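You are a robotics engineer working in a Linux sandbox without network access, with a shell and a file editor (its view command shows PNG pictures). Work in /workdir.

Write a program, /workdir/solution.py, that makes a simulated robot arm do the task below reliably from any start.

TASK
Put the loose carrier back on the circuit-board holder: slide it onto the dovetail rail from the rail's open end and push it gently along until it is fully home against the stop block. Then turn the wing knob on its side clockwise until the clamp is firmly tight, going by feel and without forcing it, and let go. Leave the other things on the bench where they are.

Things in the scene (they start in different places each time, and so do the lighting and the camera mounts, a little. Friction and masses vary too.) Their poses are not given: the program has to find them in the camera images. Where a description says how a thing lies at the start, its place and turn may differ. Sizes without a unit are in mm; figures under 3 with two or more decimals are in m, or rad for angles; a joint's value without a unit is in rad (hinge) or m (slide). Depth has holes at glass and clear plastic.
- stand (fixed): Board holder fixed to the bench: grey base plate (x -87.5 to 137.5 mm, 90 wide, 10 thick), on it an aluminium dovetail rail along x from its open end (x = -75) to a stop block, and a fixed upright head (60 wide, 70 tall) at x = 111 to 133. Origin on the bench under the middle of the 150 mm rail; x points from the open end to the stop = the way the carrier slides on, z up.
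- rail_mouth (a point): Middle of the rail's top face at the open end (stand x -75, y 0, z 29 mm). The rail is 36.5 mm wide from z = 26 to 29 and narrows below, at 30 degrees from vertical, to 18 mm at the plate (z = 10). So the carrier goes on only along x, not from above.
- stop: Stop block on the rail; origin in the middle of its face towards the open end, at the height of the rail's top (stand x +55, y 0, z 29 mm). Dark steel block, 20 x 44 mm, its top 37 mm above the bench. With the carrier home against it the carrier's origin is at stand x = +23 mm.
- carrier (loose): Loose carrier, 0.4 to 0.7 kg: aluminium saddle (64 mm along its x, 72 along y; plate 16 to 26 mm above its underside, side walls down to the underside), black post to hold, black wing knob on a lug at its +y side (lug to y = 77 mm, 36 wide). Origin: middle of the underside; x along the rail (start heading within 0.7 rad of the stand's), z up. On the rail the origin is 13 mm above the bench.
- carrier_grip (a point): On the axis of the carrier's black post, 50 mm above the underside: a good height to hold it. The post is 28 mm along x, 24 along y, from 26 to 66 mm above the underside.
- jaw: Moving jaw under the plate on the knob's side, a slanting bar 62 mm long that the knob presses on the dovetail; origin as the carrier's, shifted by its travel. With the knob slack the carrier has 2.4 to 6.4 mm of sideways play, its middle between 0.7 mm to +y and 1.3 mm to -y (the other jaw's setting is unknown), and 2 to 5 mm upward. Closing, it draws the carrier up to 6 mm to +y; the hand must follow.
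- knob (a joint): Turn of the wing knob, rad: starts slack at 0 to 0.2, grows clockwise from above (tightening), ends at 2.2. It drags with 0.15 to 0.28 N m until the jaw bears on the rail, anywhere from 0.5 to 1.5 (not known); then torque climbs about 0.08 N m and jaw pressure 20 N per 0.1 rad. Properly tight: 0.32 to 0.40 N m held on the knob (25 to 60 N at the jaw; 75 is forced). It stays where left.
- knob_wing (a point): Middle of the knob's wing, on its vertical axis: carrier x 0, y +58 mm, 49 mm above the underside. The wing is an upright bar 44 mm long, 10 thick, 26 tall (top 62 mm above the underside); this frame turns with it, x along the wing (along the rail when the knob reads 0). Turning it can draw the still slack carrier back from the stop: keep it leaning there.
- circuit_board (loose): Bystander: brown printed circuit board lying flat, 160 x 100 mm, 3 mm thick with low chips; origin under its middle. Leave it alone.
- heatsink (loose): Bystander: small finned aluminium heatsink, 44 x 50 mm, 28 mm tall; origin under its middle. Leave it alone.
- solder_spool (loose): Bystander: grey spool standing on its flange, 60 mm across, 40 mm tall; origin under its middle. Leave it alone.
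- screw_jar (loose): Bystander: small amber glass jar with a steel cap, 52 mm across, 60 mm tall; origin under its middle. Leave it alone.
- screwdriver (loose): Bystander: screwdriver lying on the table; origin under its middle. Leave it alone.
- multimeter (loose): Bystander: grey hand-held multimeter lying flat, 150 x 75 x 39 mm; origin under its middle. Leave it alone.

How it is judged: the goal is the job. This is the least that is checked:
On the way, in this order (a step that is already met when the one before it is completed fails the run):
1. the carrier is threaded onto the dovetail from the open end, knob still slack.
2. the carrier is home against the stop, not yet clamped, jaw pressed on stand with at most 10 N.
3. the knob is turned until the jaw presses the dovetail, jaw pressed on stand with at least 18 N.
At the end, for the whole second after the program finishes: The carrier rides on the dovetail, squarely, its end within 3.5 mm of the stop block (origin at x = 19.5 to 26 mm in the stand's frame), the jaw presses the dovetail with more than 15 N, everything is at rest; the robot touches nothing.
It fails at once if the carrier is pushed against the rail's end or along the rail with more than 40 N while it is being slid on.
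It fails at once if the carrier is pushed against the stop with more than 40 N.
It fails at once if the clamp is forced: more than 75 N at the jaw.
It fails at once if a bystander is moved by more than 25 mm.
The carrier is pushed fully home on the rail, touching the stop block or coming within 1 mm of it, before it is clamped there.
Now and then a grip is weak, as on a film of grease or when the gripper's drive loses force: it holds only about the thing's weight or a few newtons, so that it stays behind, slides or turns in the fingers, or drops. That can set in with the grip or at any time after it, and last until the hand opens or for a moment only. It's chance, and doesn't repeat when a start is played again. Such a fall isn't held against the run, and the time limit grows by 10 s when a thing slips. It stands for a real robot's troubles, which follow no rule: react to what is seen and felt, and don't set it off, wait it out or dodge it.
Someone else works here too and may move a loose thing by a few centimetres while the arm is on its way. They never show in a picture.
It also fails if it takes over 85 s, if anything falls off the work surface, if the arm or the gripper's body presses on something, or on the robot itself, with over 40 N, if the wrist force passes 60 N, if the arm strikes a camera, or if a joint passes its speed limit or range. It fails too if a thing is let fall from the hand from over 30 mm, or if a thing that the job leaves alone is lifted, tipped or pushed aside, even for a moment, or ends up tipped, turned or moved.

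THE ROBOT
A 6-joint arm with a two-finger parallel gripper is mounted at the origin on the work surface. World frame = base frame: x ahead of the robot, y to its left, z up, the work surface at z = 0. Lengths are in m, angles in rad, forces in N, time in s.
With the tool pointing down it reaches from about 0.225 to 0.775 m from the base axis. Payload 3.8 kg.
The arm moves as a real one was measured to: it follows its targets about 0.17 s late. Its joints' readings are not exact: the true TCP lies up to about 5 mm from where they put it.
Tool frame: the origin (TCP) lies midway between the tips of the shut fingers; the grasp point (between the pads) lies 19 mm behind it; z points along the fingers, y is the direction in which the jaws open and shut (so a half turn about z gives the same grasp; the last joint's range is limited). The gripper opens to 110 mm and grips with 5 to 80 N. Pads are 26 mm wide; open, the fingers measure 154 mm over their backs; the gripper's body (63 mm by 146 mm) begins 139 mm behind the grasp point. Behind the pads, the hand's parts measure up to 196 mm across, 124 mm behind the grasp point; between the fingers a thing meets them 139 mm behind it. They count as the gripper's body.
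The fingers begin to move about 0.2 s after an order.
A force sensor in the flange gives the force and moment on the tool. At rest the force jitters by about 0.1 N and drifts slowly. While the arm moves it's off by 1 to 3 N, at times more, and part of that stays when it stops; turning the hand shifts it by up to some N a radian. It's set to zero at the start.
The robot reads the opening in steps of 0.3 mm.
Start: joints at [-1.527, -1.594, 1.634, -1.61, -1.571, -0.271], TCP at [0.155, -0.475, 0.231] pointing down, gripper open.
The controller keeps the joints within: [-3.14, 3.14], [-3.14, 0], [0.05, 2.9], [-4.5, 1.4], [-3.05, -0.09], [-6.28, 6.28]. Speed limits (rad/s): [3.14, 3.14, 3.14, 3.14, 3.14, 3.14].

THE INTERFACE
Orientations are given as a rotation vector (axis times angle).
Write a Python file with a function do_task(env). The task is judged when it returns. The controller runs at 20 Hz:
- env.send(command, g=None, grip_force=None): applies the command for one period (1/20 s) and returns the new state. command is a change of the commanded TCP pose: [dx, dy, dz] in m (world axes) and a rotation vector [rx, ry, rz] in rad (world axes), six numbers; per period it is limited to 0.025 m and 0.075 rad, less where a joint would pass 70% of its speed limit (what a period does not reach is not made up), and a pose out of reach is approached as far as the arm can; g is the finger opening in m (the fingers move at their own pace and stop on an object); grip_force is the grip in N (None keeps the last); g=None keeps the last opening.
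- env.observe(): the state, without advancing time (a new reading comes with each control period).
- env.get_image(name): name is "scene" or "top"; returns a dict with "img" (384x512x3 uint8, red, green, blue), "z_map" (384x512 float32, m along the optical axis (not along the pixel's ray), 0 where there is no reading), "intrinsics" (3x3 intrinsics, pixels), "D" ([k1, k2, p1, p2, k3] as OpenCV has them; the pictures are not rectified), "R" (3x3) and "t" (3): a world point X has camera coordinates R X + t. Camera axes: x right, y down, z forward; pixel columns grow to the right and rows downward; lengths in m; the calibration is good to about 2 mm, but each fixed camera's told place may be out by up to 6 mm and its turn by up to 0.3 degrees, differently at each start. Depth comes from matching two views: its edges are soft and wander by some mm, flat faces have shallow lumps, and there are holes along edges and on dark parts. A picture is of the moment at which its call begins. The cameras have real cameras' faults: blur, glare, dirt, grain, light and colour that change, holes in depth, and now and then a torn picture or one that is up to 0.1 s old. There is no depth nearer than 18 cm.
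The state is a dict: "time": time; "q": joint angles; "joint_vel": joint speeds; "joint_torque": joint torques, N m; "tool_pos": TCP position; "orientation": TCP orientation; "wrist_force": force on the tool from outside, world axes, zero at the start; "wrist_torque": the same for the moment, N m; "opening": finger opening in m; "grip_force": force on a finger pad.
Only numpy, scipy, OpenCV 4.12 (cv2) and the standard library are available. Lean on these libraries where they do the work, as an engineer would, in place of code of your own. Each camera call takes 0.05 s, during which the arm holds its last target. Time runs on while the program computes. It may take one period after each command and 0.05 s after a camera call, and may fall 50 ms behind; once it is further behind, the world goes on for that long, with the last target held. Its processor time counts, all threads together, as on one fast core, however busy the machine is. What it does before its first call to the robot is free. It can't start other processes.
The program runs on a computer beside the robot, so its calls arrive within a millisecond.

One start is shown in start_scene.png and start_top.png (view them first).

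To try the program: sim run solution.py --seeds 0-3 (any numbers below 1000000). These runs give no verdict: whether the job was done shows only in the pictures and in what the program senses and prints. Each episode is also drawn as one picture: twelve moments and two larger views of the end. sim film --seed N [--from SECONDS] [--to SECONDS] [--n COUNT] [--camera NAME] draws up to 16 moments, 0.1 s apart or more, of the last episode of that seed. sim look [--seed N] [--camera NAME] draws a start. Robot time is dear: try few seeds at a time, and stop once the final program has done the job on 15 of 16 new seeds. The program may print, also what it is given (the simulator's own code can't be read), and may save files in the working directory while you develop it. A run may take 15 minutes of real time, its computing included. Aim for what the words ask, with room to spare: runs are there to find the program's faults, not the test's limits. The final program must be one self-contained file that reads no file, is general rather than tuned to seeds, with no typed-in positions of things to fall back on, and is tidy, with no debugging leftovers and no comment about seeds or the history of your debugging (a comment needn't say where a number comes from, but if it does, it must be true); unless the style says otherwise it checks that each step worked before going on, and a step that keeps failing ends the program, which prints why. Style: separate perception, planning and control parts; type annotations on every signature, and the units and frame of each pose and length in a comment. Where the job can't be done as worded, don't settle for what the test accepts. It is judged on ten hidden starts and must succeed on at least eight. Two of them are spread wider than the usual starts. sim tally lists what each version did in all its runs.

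View /workdir/start_scene.png

View /workdir/start_top.png

```bash
cd /workdir; ls -la; sim --help; sim run --help; sim look --help; sim film --help; nproc; python3 -c "import cv2,scipy,numpy;print(cv2.__version__,scipy.__version__,numpy.__version__)"; python3 -c "import matplotlib"
```

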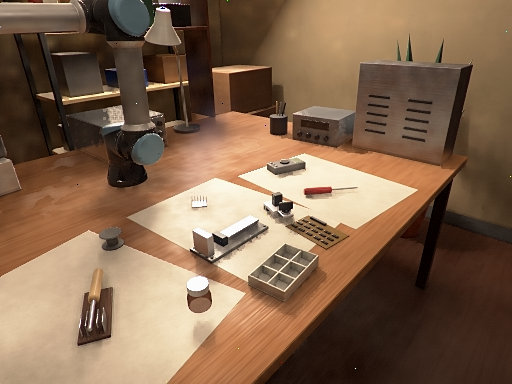

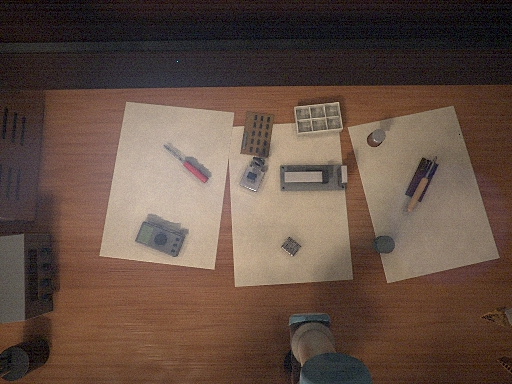

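```text
total 652
drwxr-xr-x  3 agent agent   4096 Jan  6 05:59 .
drwxr-xr-x 23 root  root    4096 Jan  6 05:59 ..
drwxr-xr-x  2 agent agent   4096 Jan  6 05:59 pics
-rw-r--r--  1 agent agent 269443 Jan  1  1970 start_scene.png
-rw-r--r--  1 agent agent 383985 Jan  1  1970 start_top.png
usage: sim [-h] {run,look,film,tally} ...

positional arguments:
  {run,look,film,tally}

options:
  -h, --help            show this help message and exit
usage: sim run [-h] [--seeds SEEDS] [--film] program

positional arguments:
  program

options:
  -h, --help     show this help message and exit
  --seeds SEEDS
  --film
usage: sim look [-h] [--seed SEED] [--camera CAMERA]

options:
  -h, --help       show this help message and exit
  --seed SEED
  --camera CAMERA
usage: sim film [-h] [--seed SEED] [--from START] [--to STOP] [--n N]
                [--camera CAMERA]

options:
  -h, --help       show this help message and exit
  --seed SEED
  --from START
  --to STOP
  --n N
  --camera CAMERA
4
4.12.0 1.16.1 2.3.5
Traceback (most recent call last):
  File "<string>", line 1, in <module>
    import matplotlib
ModuleNotFoundError: No module named 'matplotlib'
```

```bash
cd /workdir; mkdir -p data; cat > dump.py <<'E'
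import pickle, time, os, numpy as np
def do_task(env):
    out={'state':env.observe(),'top':[],'scene':[]}
    for i in range(6):
        for c in ('top','scene'):
            out[c].append(env.get_image(c))
    n=len(os.listdir('data'))
    pickle.dump(out,open(f'data/d{n}.pkl','wb'))
    print(n,out['state'], env.observe()['time'])
    for c in ('top','scene'):
        im=out[c][0]; print(c,im['intrinsics'],im['D'],im['R'],-im['R'].T@im['t'])
E
sim run dump.py --seeds 0-0; ls data pics; sim tally
```

```text
seed 0: ran (1.9 s)
  peaks (forces smoothed over 0.04 s; joint_speed as a share of its limit): {'wrist_N': 0.03, 'joint_speed': 0.0}
  printed:
    0 {'time': 0.0, 'q': array([-1.527312, -1.594308,  1.633824, -1.610292, -1.5708  , -0.271332]), 'joint_vel': array([ 1.41900238e-03, -5.54833741e-04, -2.58082898e-03, -6.06624339e-04,
           -1.97798511e-03, -7.74252111e-05]), 'joint_torque': array([ 4.28226591e-02, -2.32175496e+01, -2.45474090e+01, -2.85738659e+00,
           -2.80113223e-02,  2.09623269e-02]), 'tool_pos': array([ 0.15481168, -0.47541515,  0.23109426]), 'orientation': array([-1.84573762e+00, -2.54219581e+00, -2.14078121e-05]), 'wrist_force': array([0., 0., 0.]), 'wrist_torque': array([-8.10958058e-05, -1.14104390e-03,  6.90229319e-04]), 'grip_force': 0.0, 'opening': 0.110592} 0.6
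    top [[345.12         0.         263.21733333]
     [  0.         344.74666667 191.98      ]
     [  0.           0.           1.        ]] [-5.457e-02  6.415e-02  2.800e-04 -1.000e-05 -2.073e-02] [[-0.00731003 -0.99997168  0.0017905 ]
     [-0.98664742  0.00692126 -0.16272355]
     [ 0.16270655 -0.0029561  -0.98667008]] [0.40595329 0.12909742 1.18722723]
    scene [[345.12         0.         263.21733333]
     [  0.         344.74666667 191.98      ]
     [  0.           0.           1.        ]] [-5.457e-02  6.415e-02  2.800e-04 -1.000e-05 -2.073e-02] [[ 0.74199556  0.67040077  0.00232416]
     [ 0.30922942 -0.33917319 -0.88844736]
     [-0.5948275   0.65994269 -0.45897264]] [ 1.2370518  -0.58798856  0.56305516]
1 run
data:
d0.pkl

pics:
version 1, dump.py: 1 runs, on seeds 0; peak wrist force 0 N, highest fall 0 mm, largest shift of a thing to be left alone 0 mm
The program as it stands hasn't run.
```

```bash
cd /workdir; sim run dump.py --seeds 1-11 | grep -E "^seed|^    [0-9]+ \{|\] \[[-0-9 .]+\]$" | cut -c1-120; ls data pics
```

```text
seed 1: ran (1.9 s)
    4 {'time': 0.0, 'q': array([-1.5273  , -1.594296,  1.6338  , -1.610304, -1.5708  , -0.271296]), 'joint_vel': array([
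     [ 1.71216813e-01  7.39071826e-04 -9.85233098e-01]] [0.38844727 0.13966997 1.20828663]
     [-0.59411718  0.68177367 -0.42685998]] [ 1.23984522 -0.60940232  0.52468059]
seed 2: ran (1.98 s, 0.08 s of it while the program computed)
    1 {'time': 0.0, 'q': array([-1.527276, -1.594296,  1.633812, -1.610292, -1.570812, -0.271284]), 'joint_vel': array([
     [ 0.16669894 -0.02459154 -0.98570113]] [0.39987667 0.15662528 1.21359603]
     [-0.60851311  0.64934257 -0.45614255]] [ 1.25636012 -0.58183164  0.54882441]
seed 3: ran (2.03 s, 0.13 s of it while the program computed)
    2 {'time': 0.0, 'q': array([-1.527288, -1.594296,  1.6338  , -1.610304, -1.570776, -0.271296]), 'joint_vel': array([
     [ 0.13662906  0.01014141 -0.99057037]] [0.41290639 0.13982703 1.21450636]
     [-0.60190243  0.65480425 -0.45710487]] [ 1.25558396 -0.59727237  0.5500993 ]
seed 4: ran (2.02 s, 0.12 s of it while the program computed)
    3 {'time': 0.0, 'q': array([-1.5273  , -1.594296,  1.633812, -1.610292, -1.5708  , -0.271296]), 'joint_vel': array([
     [ 0.1728682   0.01551957 -0.98482269]] [0.38950334 0.12656707 1.21167549]
     [-0.616777    0.65459115 -0.43714593]] [ 1.25315529 -0.57218949  0.54973966]
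seed 5: ran (2.08 s, 0.18 s of it while the program computed)
    8 {'time': 0.0, 'q': array([-1.527288, -1.594308,  1.6338  , -1.610316, -1.570788, -0.27132 ]), 'joint_vel': array([
     [ 0.1584451  -0.01901332 -0.98718471]] [0.39840056 0.15151307 1.19934835]
     [-0.59198153  0.67319872 -0.4431268 ]] [ 1.24338347 -0.6001934   0.54892885]
seed 6: ran (1.98 s, 0.08 s of it while the program computed)
    6 {'time': 0.0, 'q': array([-1.527312, -1.594308,  1.6338  , -1.610304, -1.570812, -0.271284]), 'joint_vel': array([
     [ 0.14674295 -0.00139685 -0.98917367]] [0.42556718 0.12551527 1.20175724]
     [-0.59320626  0.66823274 -0.44896696]] [ 1.23871429 -0.59378713  0.55559628]
seed 7: ran (1.9 s)
    7 {'time': 0.0, 'q': array([-1.527312, -1.594296,  1.6338  , -1.610328, -1.5708  , -0.27132 ]), 'joint_vel': array([
     [ 0.17511844  0.01693104 -0.98440178]] [0.38524356 0.13024289 1.19230287]
     [-0.59338695  0.67715746 -0.4351433 ]] [ 1.23130078 -0.60516976  0.52401944]
seed 8: ran (1.97 s, 0.07 s of it while the program computed)
    5 {'time': 0.0, 'q': array([-1.5273  , -1.594296,  1.633776, -1.610292, -1.570788, -0.271284]), 'joint_vel': array([
     [ 0.14634159 -0.02496017 -0.98891917]] [0.42040015 0.14813387 1.20416216]
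     [-0.6310832   0.65237844 -0.41968604]] [ 1.27035839 -0.58877151  0.52369525]
seed 9: ran (1.9 s)
    9 {'time': 0.0, 'q': array([-1.527276, -1.594308,  1.633824, -1.610268, -1.570812, -0.271296]), 'joint_vel': array([
     [ 1.71400774e-01 -4.98123881e-03 -9.85188795e-01]] [0.3988132  0.13897436 1.21297861]
     [-0.59995248  0.6769894  -0.42631253]] [ 1.24459729 -0.58096037  0.53577246]
seed 10: ran (1.9 s)
    10 {'time': 0.0, 'q': array([-1.5273  , -1.594284,  1.6338  , -1.610292, -1.570788, -0.271308]), 'joint_vel': array(
     [ 0.12337237 -0.00642841 -0.99233963]] [0.42525401 0.1299525  1.2185704 ]
     [-0.58159761  0.67148687 -0.45918362]] [ 1.24020873 -0.58308249  0.54717049]
seed 11: ran (1.9 s)
    11 {'time': 0.0, 'q': array([-1.527276, -1.594296,  1.633788, -1.610328, -1.570788, -0.271284]), 'joint_vel': array(
     [ 0.16262228  0.01353523 -0.98659556]] [0.39540888 0.13152729 1.21884119]
     [-6.09329872e-01  6.48894709e-01 -4.55689328e-01]] [ 1.23178835 -0.57156964  0.54808887]
data:
d0.pkl
d1.pkl
d10.pkl
d11.pkl
d2.pkl
d3.pkl
d4.pkl
d5.pkl
d6.pkl
d7.pkl
d8.pkl
d9.pkl

pics:
```

```bash
cd /workdir; cat > view.py <<'E'
import pickle,numpy as np,cv2,sys
def cloud(im,z=None):
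    z=im['z_map'] if z is None else z
    v,u=np.mgrid[:384,:512]
    n=cv2.undistortPoints(np.stack([u,v],-1).reshape(-1,1,2).astype(np.float64),im['intrinsics'],np.array(im['D'])).reshape(384,512,2)
    P=np.dstack([n*z[...,None],z])
    return (P-im['t'])@im['R']
if __name__=='__main__':
  T=[]
  for i in range(12):
    d=pickle.load(open(f'data/d{i}.pkl','rb'))
    T.append(np.mean([x['img'] for x in d['top']],0).astype(np.uint8)[60:330,100:440,::-1])
  cv2.imwrite('pics/a.png',cv2.resize(np.vstack([np.hstack(T[i*4:i*4+4]) for i in range(3)]),None,fx=1.4,fy=1.4))
  d=pickle.load(open(f'data/d0.pkl','rb'))
  rows=[]
  for c,sl in (('top',np.s_[140:215,225:365]),('scene',np.s_[190:265,180:320])):
    im=d[c][0]
    zs=np.array([x['z_map'] for x in d[c]]); zs[zs==0]=np.nan
    zm=np.nan_to_num(np.nanmedian(zs,0))
    def col(z):
        h=cloud(im,z)[...,2]; o=cv2.applyColorMap(np.clip((h+.01)/.09*255,0,255).astype(np.uint8),cv2.COLORMAP_TURBO); o[z==0]=0; return o
    a=[im['img'][...,::-1],np.mean([x['img'] for x in d[c]],0).astype(np.uint8)[...,::-1],col(im['z_map']),col(zm)]
    a=[cv2.resize(x[sl],None,fx=6,fy=6,interpolation=cv2.INTER_NEAREST) for x in a]
    rows+= [np.hstack(a[:2]),np.hstack(a[2:])]
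  cv2.imwrite('pics/b.png',np.vstack(rows))
E
python3 view.py 2>/dev/null
```

View /workdir/pics/a.png

View /workdir/pics/b.png

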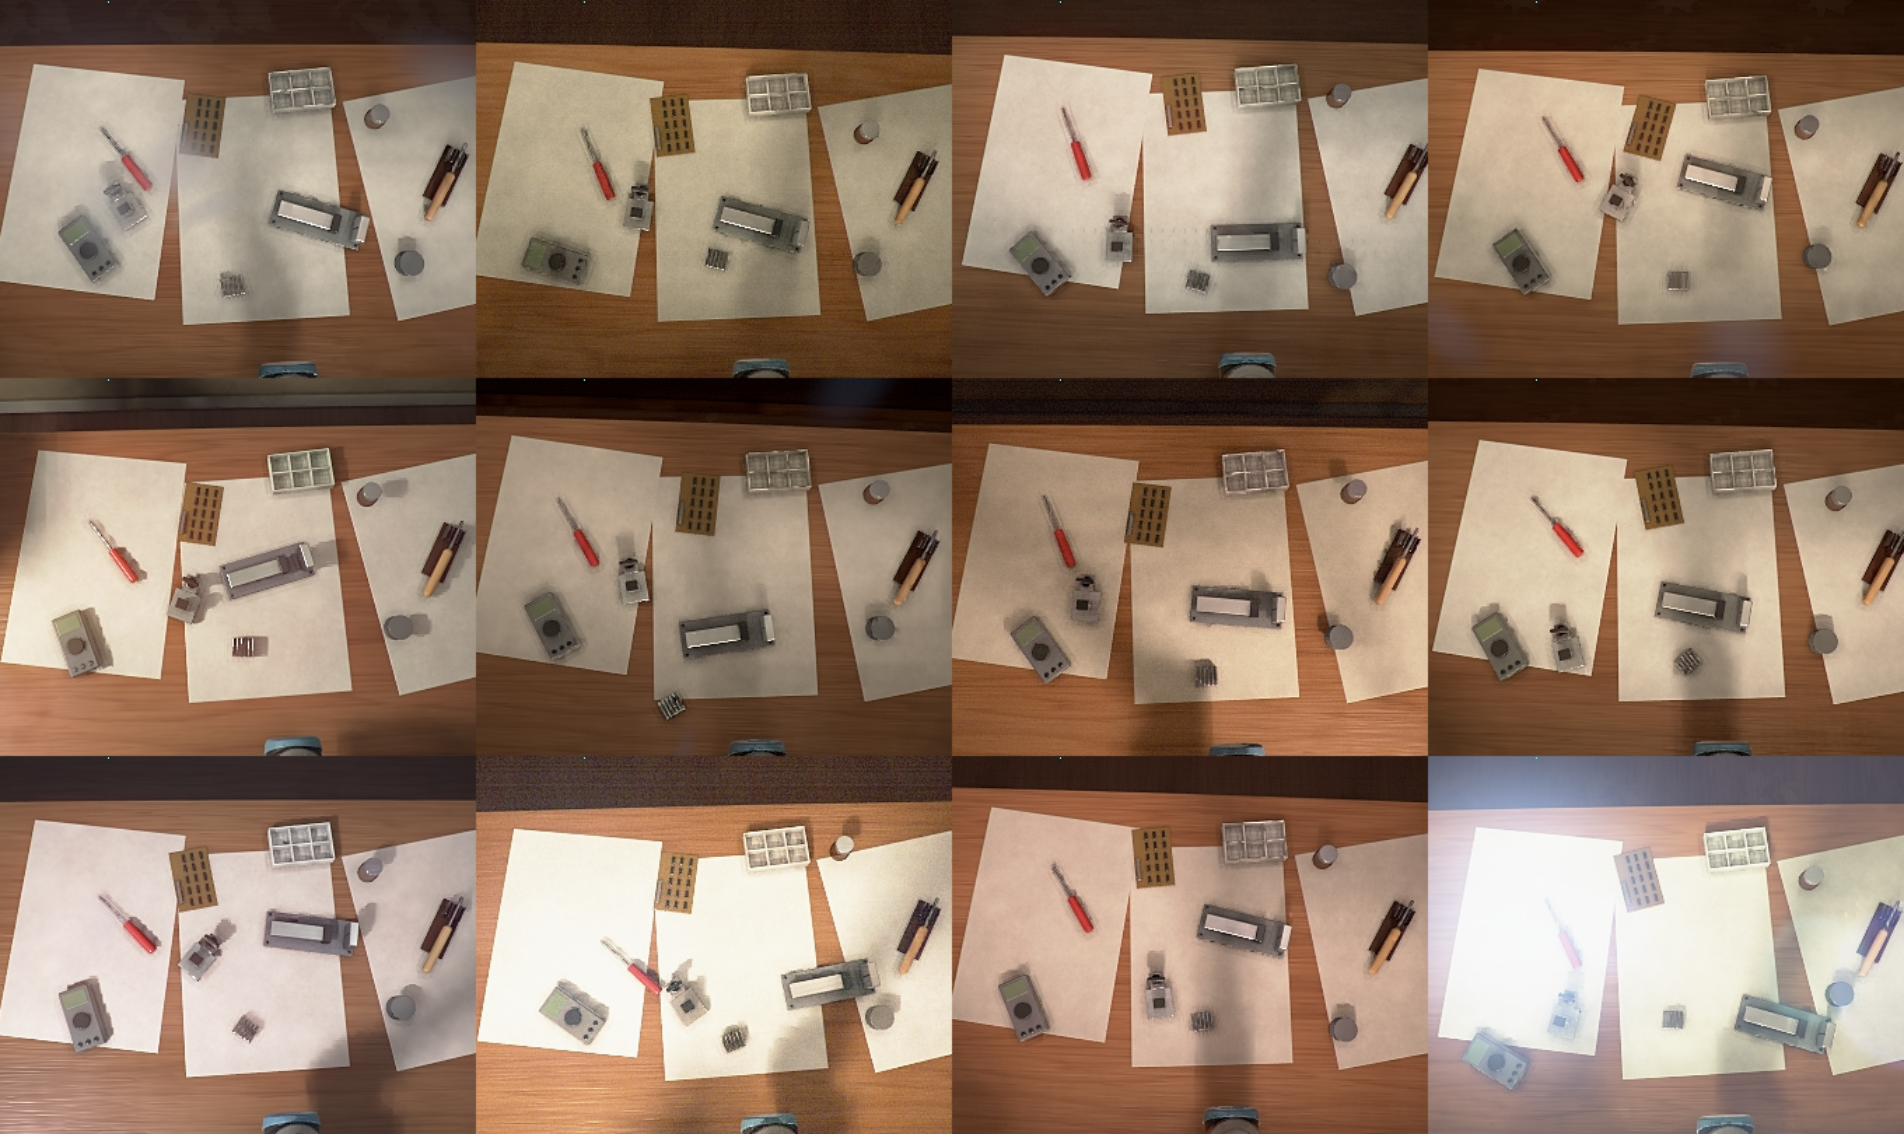

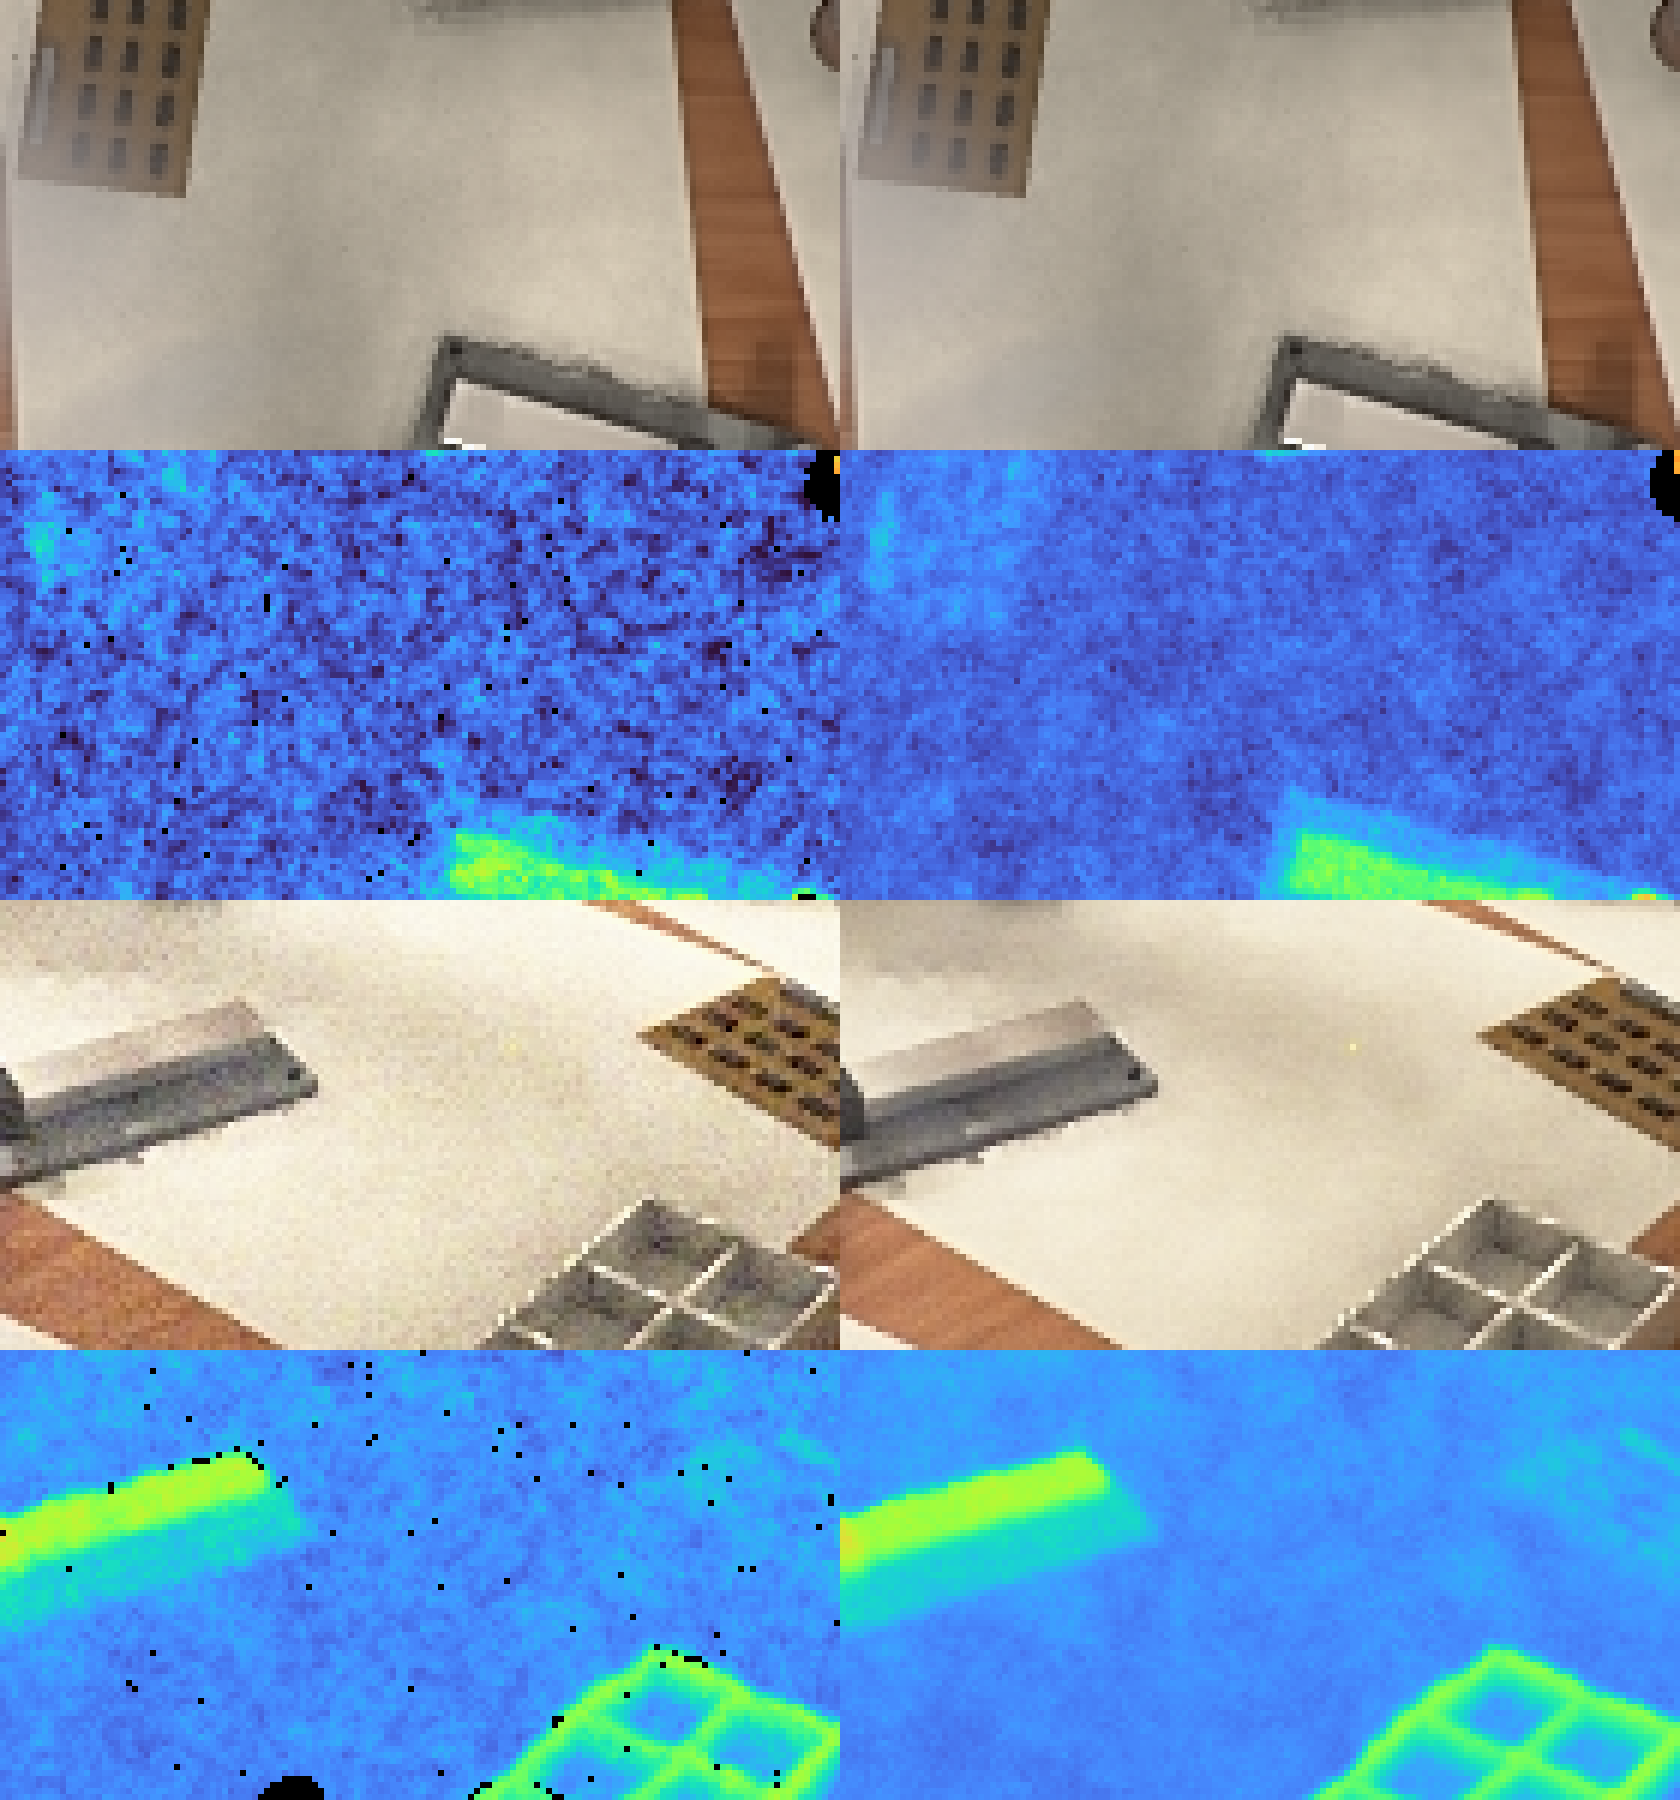

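```bash
cd /workdir; cat > view2.py <<'E'
from view import *
import warnings; warnings.simplefilter('ignore')
rows=[]
for i,(cu,cv_) in {1:(216,209),5:(211,205),11:(196,243),9:(250,232)}.items():
    d=pickle.load(open(f'data/d{i}.pkl','rb'))
    X=None;a=[]
    for c in('top','scene'):
        im=d[c][0]
        zs=np.array([x['z_map'] for x in d[c]]); zs[zs==0]=np.nan
        zm=np.nan_to_num(np.nanmean(zs,0)); P=cloud(im,zm)
        if c=='top': X=np.median(P[cv_-3:cv_+3,cu-3:cu+3].reshape(-1,3),0); u,v=cu,cv_
        else: u,v=cv2.projectPoints(X[None],cv2.Rodrigues(im['R'])[0],im['t'],im['intrinsics'],np.array(im['D']))[0].ravel().astype(int)
        o=cv2.applyColorMap(np.clip((P[...,2]+.01)/.09*255,0,255).astype(np.uint8),cv2.COLORMAP_TURBO); o[zm==0]=0
        for x in (np.mean([x['img'] for x in d[c]],0).astype(np.uint8)[...,::-1],o):
            a.append(cv2.resize(x[v-26:v+26,u-26:u+26],None,fx=8,fy=8,interpolation=cv2.INTER_NEAREST))
    rows.append(np.hstack(a))
cv2.imwrite('pics/b.png',np.vstack(rows))
E
python3 view2.py; sim look --seed 1 --camera foo; sim look --seed 1
```

View /workdir/pics/b.png

```text
picture: /workdir/pics/look_2.png
refused: cameras: scene, top
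```

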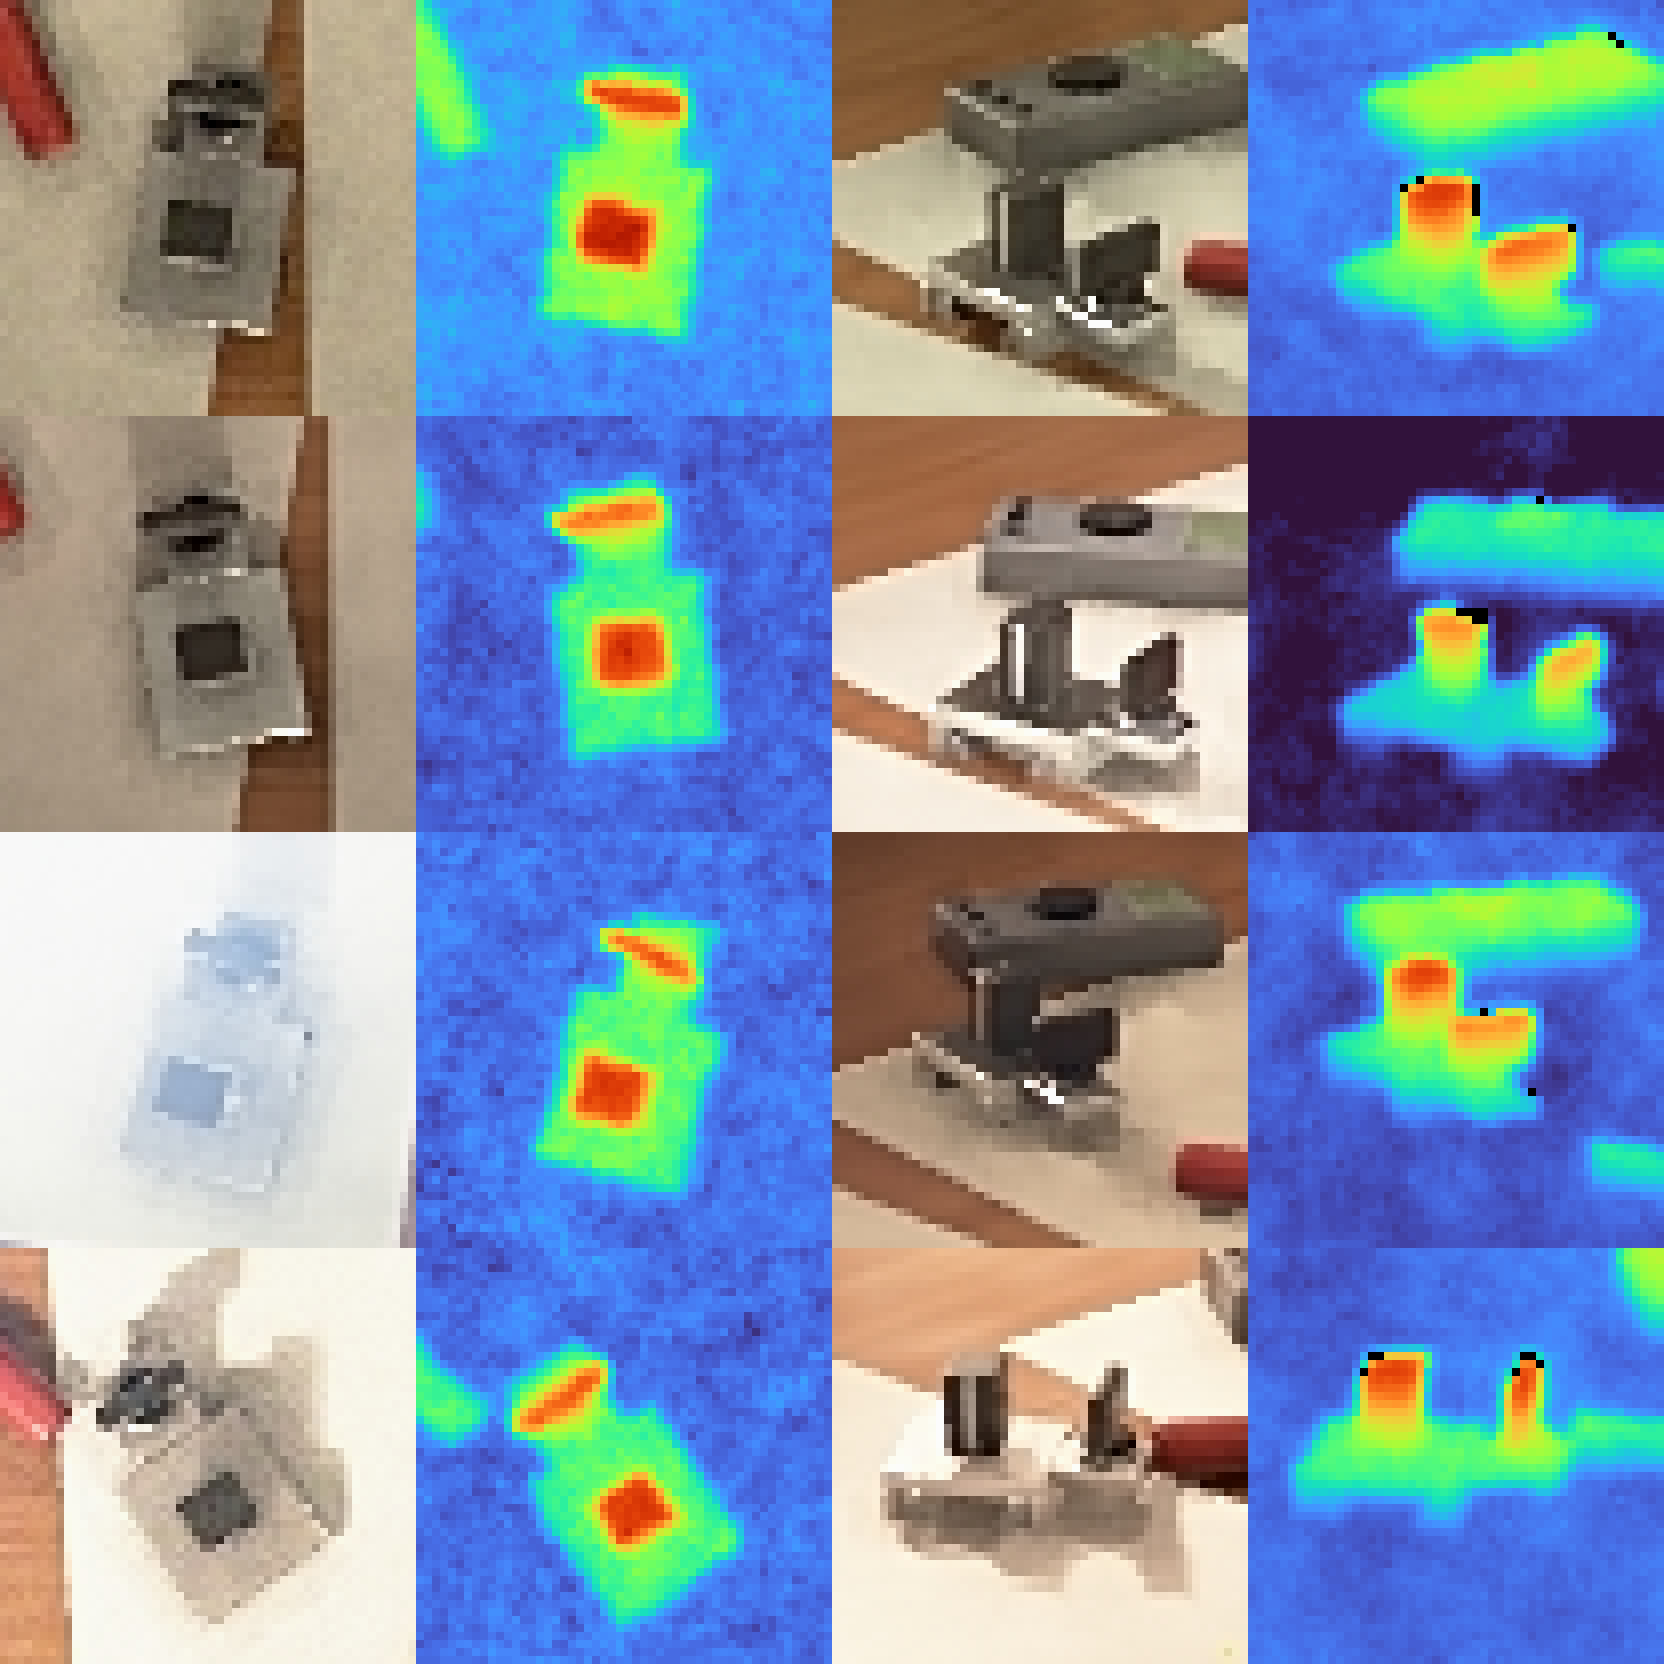

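```bash
cd /workdir; cat > p0_head.py <<'E'
"""Slide the loose carrier onto the dovetail rail, push it home and tighten its wing knob.

Units are m, rad, N and s throughout. Frames:
  world    the robot's base frame as its joint readings give it; z up, bench at z = 0
  stand    origin on the bench under the rail's middle, x towards the stop block
  carrier  origin in the middle of its underside, x along the rail, knob at +y
The hand always points down. Its yaw is that of the frame whose y axis the jaws move along.
"""
from __future__ import annotations

from dataclasses import dataclass, replace
from typing import Any, Callable, Optional

import cv2
import numpy as np
from scipy.spatial.transform import Rotation

Array = np.ndarray

# ======================================================================================
# Geometry
# ======================================================================================

# Shapes as boxes (x0, x1, y0, y1, z0, z1), m, each in its own thing's frame.
STAND_BOXES = 1e-3 * np.array([
    [-87.5, 137.5, -45, 45, 0, 10],      # base plate
    [-75, 75, -11, 11, 10, 21],          # rail, neck
    [-75, 75, -18.25, 18.25, 21, 29],    # rail, top
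    [55, 75, -22, 22, 10, 37],           # stop block
    [111, 133, -30, 30, 10, 70]])        # head
CARRIER_BOXES = 1e-3 * np.array([
    [-32, 32, -36, 36, 16, 26],          # plate
    [-32, 32, -36, -20, 0, 16],          # side wall
    [-32, 32, 20, 36, 0, 16],            # side wall
    [-18, 18, 36, 77, 8, 26],            # lug
    [-14, 14, -12, 12, 26, 66],          # post
    [-11, 11, 47, 69, 26, 36],           # knob's hub
    [-22, 22, 53, 63, 36, 62]])          # knob's wing


class TaskError(Exception):
    """A step that did not work; the text says why."""


def wrap(angle: float) -> float:
    """The same angle (rad) within -pi..pi."""
    return float((angle + np.pi) % (2 * np.pi) - np.pi)


def yaw_matrix(yaw: float) -> Array:
    """3x3 turn by yaw (rad) about z."""
    c, s = np.cos(yaw), np.sin(yaw)
    return np.array([[c, -s, 0.0], [s, c, 0.0], [0.0, 0.0, 1.0]])


@dataclass(frozen=True)
class Pose:
    """An upright frame in the world."""
    pos: Array  # origin, m, world
    yaw: float  # turn of its x axis about world z, rad

    def vector(self, x: float, y: float, z: float) -> Array:
        """A vector of this frame in world axes."""
        return yaw_matrix(self.yaw) @ np.array([x, y, z])

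    def point(self, x: float, y: float, z: float) -> Array:
        """A point of this frame (m) in the world (m)."""
        return self.pos + self.vector(x, y, z)

    def local_vector(self, vectors: Array) -> Array:
        """World vectors (..., 3) in this frame's axes."""
        return vectors @ yaw_matrix(self.yaw)

    def local(self, points: Array) -> Array:
        """World points (..., 3), m, in this frame, m."""
        return self.local_vector(points - self.pos)

    def shifted(self, x: float = 0.0, y: float = 0.0, z: float = 0.0, turn: float = 0.0) -> Pose:
        """This frame moved along its own axes (m) and turned (rad)."""
        return Pose(self.point(x, y, z), self.yaw + turn)


E
cat > p1_perc.py <<'E'
# ======================================================================================
# Perception
# ======================================================================================

MAP_LOW = np.array([0.10, -0.70])   # corner of the height map (the arm's reach ahead), m, world
MAP_CELL = 0.004                    # m
MAP_SHAPE = (185, 350)              # cells along world x and y
ABOVE_THINGS = 0.095                # m above the bench; what is higher is the arm or furniture


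@dataclass(frozen=True)
class Fit:
    """A shape matched to a depth picture."""
    pose: Pose
    match: float  # share of the shape's unhidden pixels whose depth agrees
    seen: float   # share of the shape's pixels that are not hidden


class Camera:
    """A fixed depth camera; its told pose is corrected on the bench and on the stand."""

    def __init__(self, env: Any, name: str, frames: int) -> None:
        self.env, self.name = env, name
        shot = env.get_image(name)
        self.intrinsics = np.asarray(shot["intrinsics"], float)
        self.distortion = np.asarray(shot["D"], float)
        self.rot = np.asarray(shot["R"], float)               # world axes -> camera axes
        self.centre = -self.rot.T @ np.asarray(shot["t"])     # m, world
        rows, cols = shot["z_map"].shape
        pixels = np.dstack(np.meshgrid(np.arange(cols), np.arange(rows))).astype(np.float32)
        flat = cv2.undistortPoints(pixels.reshape(-1, 1, 2), self.intrinsics, self.distortion)
        self.rays = np.dstack([flat.reshape(rows, cols, 2), np.ones((rows, cols), np.float32)])
        self.depth = np.zeros((rows, cols), np.float32)       # m along the optical axis, 0 = none
        self.capture(frames)
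        self._level()

    def capture(self, frames: int) -> None:
        """Take a fresh depth picture: the per-pixel median of several, holes left out."""
        stack = np.sort([self.env.get_image(self.name)["z_map"] for _ in range(frames)], axis=0)
        holes = (stack <= 0).sum(axis=0)
        middle = np.stack([(holes + frames - 1) // 2, (holes + frames) // 2]).clip(0, frames - 1)
        self.depth = np.take_along_axis(stack, middle, axis=0).mean(axis=0)

    def points(self, step: int = 1) -> Array:
        """The picture's readings as points (n, 3), m, world."""
        depth, rays = self.depth[::step, ::step], self.rays[::step, ::step]
        return (rays[depth > 0] * depth[depth > 0, None]) @ self.rot + self.centre

    def _level(self) -> None:
        """Tilt and lift the camera's pose so that the bench comes out at z = 0."""
        pts = self.points(3)
        pts = pts[(pts[:, 0] > 0.25) & (np.hypot(pts[:, 0], pts[:, 1]) < 0.8)]
        design = np.column_stack([pts[:, :2], np.ones(len(pts))])
        plane = np.zeros(3)
        for band in (0.025, 0.012, 0.006, 0.004):
            near = np.abs(pts[:, 2] - design @ plane) < band
            plane = np.linalg.lstsq(design[near], pts[near, 2], rcond=None)[0]
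        self.rot = self.rot @ Rotation.from_rotvec([-plane[1], plane[0], 0.0]).as_matrix().T
        self.centre = self.centre - [0.0, 0.0, plane @ [self.centre[0], self.centre[1], 1.0]]

    def align(self, seen: Pose, true: Pose) -> None:
        """Shift the camera's pose so that what it saw at one pose lies at the other (world)."""
        self.centre = self.centre + (true.pos - seen.pos) * [1.0, 1.0, 0.0]

    def height_map(self) -> Array:
        """Height (m) of the highest reading in each map cell; NaN where nothing is seen."""
        pts = self.points()
        pts = pts[(pts[:, 2] > -0.02) & (pts[:, 2] < ABOVE_THINGS)]
        cells = np.floor((pts[:, :2] - MAP_LOW) / MAP_CELL + 0.5).astype(int)
        inside = np.all((cells >= 0) & (cells < MAP_SHAPE), axis=1)
        heights = np.full(MAP_SHAPE, -1.0, np.float32)
        np.maximum.at(heights, tuple(cells[inside].T), pts[inside, 2].astype(np.float32))
        heights = np.where(heights < -0.5, cv2.dilate(heights, np.ones((3, 3))), heights)
        return np.where(heights < -0.5, np.nan, heights)

    def _window(self, boxes: Array, pose: Pose) -> tuple[slice, slice]:
        """The rows and columns of the picture around a shape."""
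        low, high = boxes[:, 0::2].min(axis=0) - 0.015, boxes[:, 1::2].max(axis=0) + 0.015
        corners = np.array([pose.point(x, y, z) for x in (low[0], high[0])
                            for y in (low[1], high[1]) for z in (0.0, high[2])])
        pixels = cv2.projectPoints(corners, cv2.Rodrigues(self.rot)[0], -self.rot @ self.centre,
                                   self.intrinsics, self.distortion)[0].reshape(-1, 2)
        size = self.depth.shape[::-1]
        first = np.clip(pixels.min(axis=0), 0, np.subtract(size, 8)).astype(int)
        last = np.clip(pixels.max(axis=0), first + 8, size).astype(int)
        return slice(first[1], last[1]), slice(first[0], last[0])

    def fit(self, boxes: Array, guess: Pose, rounds: int = 8) -> Fit:
        """Refine the place and yaw of a shape by comparing its rendered depth with the picture."""
        window = self._window(boxes, guess)
        depth = self.depth[window]
        rays = self.rays[window] @ self.rot.astype(np.float32)
        fine = cv2.resize(rays, None, fx=2, fy=2, interpolation=cv2.INTER_LINEAR)
        drop = -rays[..., 2]
        measured = self.centre[2] - depth * drop  # heights, m
        usable = (depth > 0) & (measured < ABOVE_THINGS)

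        def heights(pose: Pose) -> Array:
            image = cv2.resize(cast_rays(boxes, pose, self.centre, fine), depth.shape[::-1],
                               interpolation=cv2.INTER_AREA)
            return self.centre[2] - cv2.GaussianBlur(image, (0, 0), 0.7) * drop

        pose = guess
        steps = np.array([0.002, 0.002, 0.002 / np.abs(boxes[:, :4]).max()])  # m, m, rad
        for scale in np.geomspace(0.03, 0.006, rounds):  # m of height error that still counts
            model = heights(pose)
            slopes = [(heights(pose.shifted(x, y, 0.0, turn))
                       - heights(pose.shifted(-x, -y, 0.0, -turn)))[usable] / 2
                      for x, y, turn in np.diag(steps)]
            error = (measured - model)[usable]
            weight = 1 / np.sqrt(1 + (error / scale) ** 2)
            design = np.column_stack(slopes + [np.full(error.shape, 0.002)])
            change = np.linalg.lstsq(design * weight[:, None], error * weight, rcond=None)[0]
            x, y, turn = np.clip(change[:3], -2, 2) * steps
            pose = pose.shifted(x, y, 0.0, turn)
        model = heights(pose)
        shape = model > pose.pos[2] + 0.015
        agree = (np.abs(measured - model) < 0.007) & shape & usable
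        return Fit(pose, agree.sum() / max((shape & usable).sum(), 1),
                   (shape & usable).sum() / max(shape.sum(), 1))


def cast_rays(boxes: Array, pose: Pose, origin: Array, rays: Array) -> Array:
    """Depth (m) at which rays (world axes) from origin (m, world) meet the boxes or the bench."""
    start = pose.local(origin)
    turned = rays.reshape(-1, 3) @ yaw_matrix(pose.yaw).astype(np.float32)
    inverse = 1 / (np.ascontiguousarray(turned.T) + np.float32(1e-9))
    depth = np.float32(-origin[2]) * inverse[2]
    for box in boxes:
        a = (box[0::2] - start).astype(np.float32)[:, None] * inverse
        b = (box[1::2] - start).astype(np.float32)[:, None] * inverse
        enter, leave = np.minimum(a, b).max(axis=0), np.maximum(a, b).min(axis=0)
        depth = np.where((enter <= leave) & (enter < depth), enter, depth)
    return depth.reshape(rays.shape[:2])


def map_points() -> Array:
    """Centres of the height map's cells (rows, columns, 3), m, world, on the bench."""
    rows, cols = np.indices(MAP_SHAPE)
    return np.dstack([MAP_LOW[0] + rows * MAP_CELL, MAP_LOW[1] + cols * MAP_CELL, 0.0 * rows])


def footprint(boxes: Array, local: Array, margin: float = 0.0) -> Array:
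    """Height (m) of the shape, grown sideways by margin (m), over points (..., 3) of its frame."""
    x, y = local[..., 0], local[..., 1]
    height = np.zeros(x.shape, np.float32)
    for x0, x1, y0, y1, _, top in boxes:
        inside = (x > x0 - margin) & (x < x1 + margin) & (y > y0 - margin) & (y < y1 + margin)
        height[inside] = np.maximum(height[inside], top)
    return height


def search(heights: Array, boxes: Array, yaws: Array, allowed: Array) -> Pose:
    """The pose (world) among the yaws (rad) and allowed cells where the shape fits the map best."""
    half = int(np.hypot(np.abs(boxes[:, :2]).max(), np.abs(boxes[:, 2:4]).max()) / MAP_CELL) + 3
    offsets = np.arange(-half, half + 1) * MAP_CELL
    grid = np.dstack(np.meshgrid(offsets, offsets, [0.0], indexing="ij"))
    rows, cols = np.nonzero(allowed)
    if len(rows) == 0:
        raise TaskError("the place to look at is out of the arm's reach")
    crop = np.s_[max(rows.min() - half, 0):rows.max() + half + 1,
                 max(cols.min() - half, 0):cols.max() + half + 1]
    known = np.nan_to_num(heights[crop]).astype(np.float32)
    best_gain, best = -np.inf, None
    for yaw in yaws:
        local = grid @ yaw_matrix(yaw)
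        template = footprint(boxes, local)
        rim = (footprint(boxes, local, 0.010) > 0).astype(np.float32)
        gain = (cv2.filter2D(known, -1, 2 * template, borderType=cv2.BORDER_CONSTANT)
                - cv2.filter2D(known ** 2, -1, rim, borderType=cv2.BORDER_CONSTANT)
                - (template ** 2).sum())
        gain[~allowed[crop]] = -np.inf
        cell = np.unravel_index(np.argmax(gain), gain.shape)
        if gain[cell] > best_gain:
            place = MAP_LOW + np.add(cell, [crop[0].start, crop[1].start]) * MAP_CELL
            best_gain, best = gain[cell], Pose(np.append(place, 0.0), float(yaw))
    return best


E
cat > tperc.py <<'E'
import pickle,time,sys,os
exec(open('p0_head.py').read()+open('p1_perc.py').read())
cv2.setNumThreads(1)
class Env:
    def __init__(s,d): s.d=d; s.i=0
    def get_image(s,n): s.i+=1; return s.d[n][s.i%6]
G=map_points(); r=np.hypot(G[...,0],G[...,1]); reach=(r>.25)&(r<.8)
f=lambda F:f"{F.pose.pos[0]*1e3:6.1f} {F.pose.pos[1]*1e3:6.1f} {np.degrees(wrap(F.pose.yaw)):6.1f} m{F.match:.2f} s{F.seen:.2f}"
for i in range(12):
    e=Env(pickle.load(open(f'data/d{i}.pkl','rb'))); t0=time.process_time()
    top=Camera(e,'top',5); sc=Camera(e,'scene',5); t1=time.process_time()
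    H=top.height_map()
    s=search(H,STAND_BOXES,np.arange(0,6.28,.13),reach); 
    c=search(H,CARRIER_BOXES,s.yaw+np.arange(-1.5,1.5,.15),reach);t2=time.process_time()
    a,b=top.fit(STAND_BOXES,s),sc.fit(STAND_BOXES,s); ca=top.fit(CARRIER_BOXES,c); 
    dd=b.pose.pos-a.pose.pos
    sc.align(b.pose,a.pose); cb=sc.fit(CARRIER_BOXES,c);t3=time.process_time()
    c2=search(sc.height_map(),CARRIER_BOXES,s.yaw+np.arange(-1.5,1.5,.15),np.linalg.norm(G-c.pos,axis=2)<.1); cc=sc.fit(CARRIER_BOXES,c2)
    print(i,'S',f(a),'|',f(b),dd[:2].round(4),'\n   C',f(ca),'|',f(cb),'|',f(cc),a.pose.local(ca.pose.pos)[:2].round(3),np.round([t1-t0,t2-t1,t3-t2],2))
E
python3 tperc.py
```

```text
0 S  519.9  -69.4 -107.0 m0.92 s1.00 |  514.5  -70.2 -107.3 m0.95 s0.99 [-0.0054 -0.0009] 
   C  535.3  369.7  -56.7 m0.88 s1.00 |  533.6  374.9  -54.2 m0.87 s0.99 |  533.6  374.8  -50.0 m0.81 s0.99 [-0.424 -0.114] [0.35 2.84 0.2 ]
1 S  507.2   12.8 -104.2 m0.93 s1.00 |  505.4    9.8 -103.9 m0.94 s0.99 [-0.0018 -0.003 ] 
   C  518.9  289.3  -96.2 m0.91 s1.00 |  519.4  290.3  -97.9 m0.90 s0.98 |  519.2  290.5  -97.8 m0.89 s0.98 [-0.271 -0.056] [0.36 2.04 0.19]
2 S  439.2   -8.0  -87.5 m0.93 s1.00 |  438.2   -8.8  -87.2 m0.93 s0.98 [-0.0011 -0.0007] 
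   C  420.4  303.6  -90.0 m0.87 s1.00 |  419.3  303.4  -90.8 m0.88 s0.99 |  419.0  303.2  -86.1 m0.87 s0.99 [-0.312 -0.005] [0.44 2.12 0.17]
3 S  617.8    0.8 -104.6 m0.92 s1.00 |  620.4   -2.0 -103.7 m0.91 s0.99 [ 0.0026 -0.0028] 
   C  554.6  243.8 -117.4 m0.92 s1.00 |  553.1  243.1 -116.1 m0.88 s1.00 |  553.2  243.0 -116.1 m0.88 s1.00 [-0.219 -0.123] [0.35 2.37 0.21]
4 S  570.2   64.2  -74.8 m0.95 s1.00 |  576.6   55.9  -74.5 m0.96 s0.99 [ 0.0064 -0.0083] 
   C  490.7  247.9 -110.6 m0.91 s1.00 |  490.6  251.0 -111.4 m0.92 s0.98 |  490.7  251.1 -111.5 m0.92 s0.98 [-0.198 -0.028] [0.22 2.14 0.19]
5 S  415.8   85.8  -80.1 m0.90 s1.00 |  422.0   90.0  -79.7 m0.97 s0.99 [0.0062 0.0042] 
   C  527.8  291.7  -80.4 m0.96 s1.00 |  528.1  291.8  -78.9 m0.85 s0.98 |  528.7  291.3  -63.6 m0.77 s0.98 [-0.184  0.146] [0.33 2.08 0.17]
6 S  494.4   16.2  -93.9 m0.91 s1.00 |  499.1    9.8  -95.0 m0.94 s0.99 [ 0.0047 -0.0064] 
   C  491.2  360.1  -91.8 m0.90 s1.00 |  488.1  363.2  -91.9 m0.88 s0.98 |  487.8  363.5  -91.7 m0.87 s0.98 [-0.343 -0.027] [0.31 2.06 0.18]
7 S  486.6   61.7  -99.6 m0.93 s1.00 |  492.3   65.2  -99.2 m0.93 s0.99 [0.0057 0.0035] 
   C  360.5  357.2  -72.6 m0.91 s1.00 |  359.0  365.6  -73.4 m0.92 s0.98 |  358.2  366.8  -70.6 m0.91 s0.98 [-0.27  -0.174] [0.11 2.08 0.19]
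8 S  608.8  -49.2  -98.1 m0.95 s1.00 |  613.0  -51.3  -97.8 m0.95 s0.99 [ 0.0042 -0.0022] 
   C  537.3  207.2 -130.4 m0.95 s1.00 |  534.1  208.5 -128.5 m0.90 s0.99 |  534.1  208.6 -128.6 m0.90 s0.99 [-0.244 -0.107] [1.47 2.03 0.21]
9 S  484.6 -145.4  -80.4 m0.91 s1.00 |  476.1 -150.1  -80.8 m0.97 s0.99 [-0.0085 -0.0048] 
   C  440.6  178.4  -57.6 m0.94 s1.00 |  439.7  181.6  -55.3 m0.95 s0.98 |  443.2  178.6  -41.3 m0.83 s0.98 [-0.327  0.01 ] [0.12 2.25 0.25]
10 S  613.0  -15.3 -102.6 m0.93 s1.00 |  615.7   -8.9 -102.3 m0.97 s0.99 [0.0027 0.0064] 
   C  420.4  166.9  -80.8 m0.90 s1.00 |  419.9  165.4  -78.3 m0.90 s0.98 |  355.1   87.6 -139.3 m0.14 s1.00 [-0.136 -0.228] [0.68 2.83 0.23]
11 S  395.4 -135.2 -106.4 m0.90 s1.00 |  395.3 -142.1 -105.5 m0.96 s0.98 [-0.0001 -0.0068] 
   C  398.1  381.2 -104.9 m0.88 s1.00 |  394.7  386.5 -104.6 m0.88 s0.99 |  338.6  447.5  -55.2 m0.12 s1.00 [-0.496 -0.143] [0.6  2.26 0.26]
```

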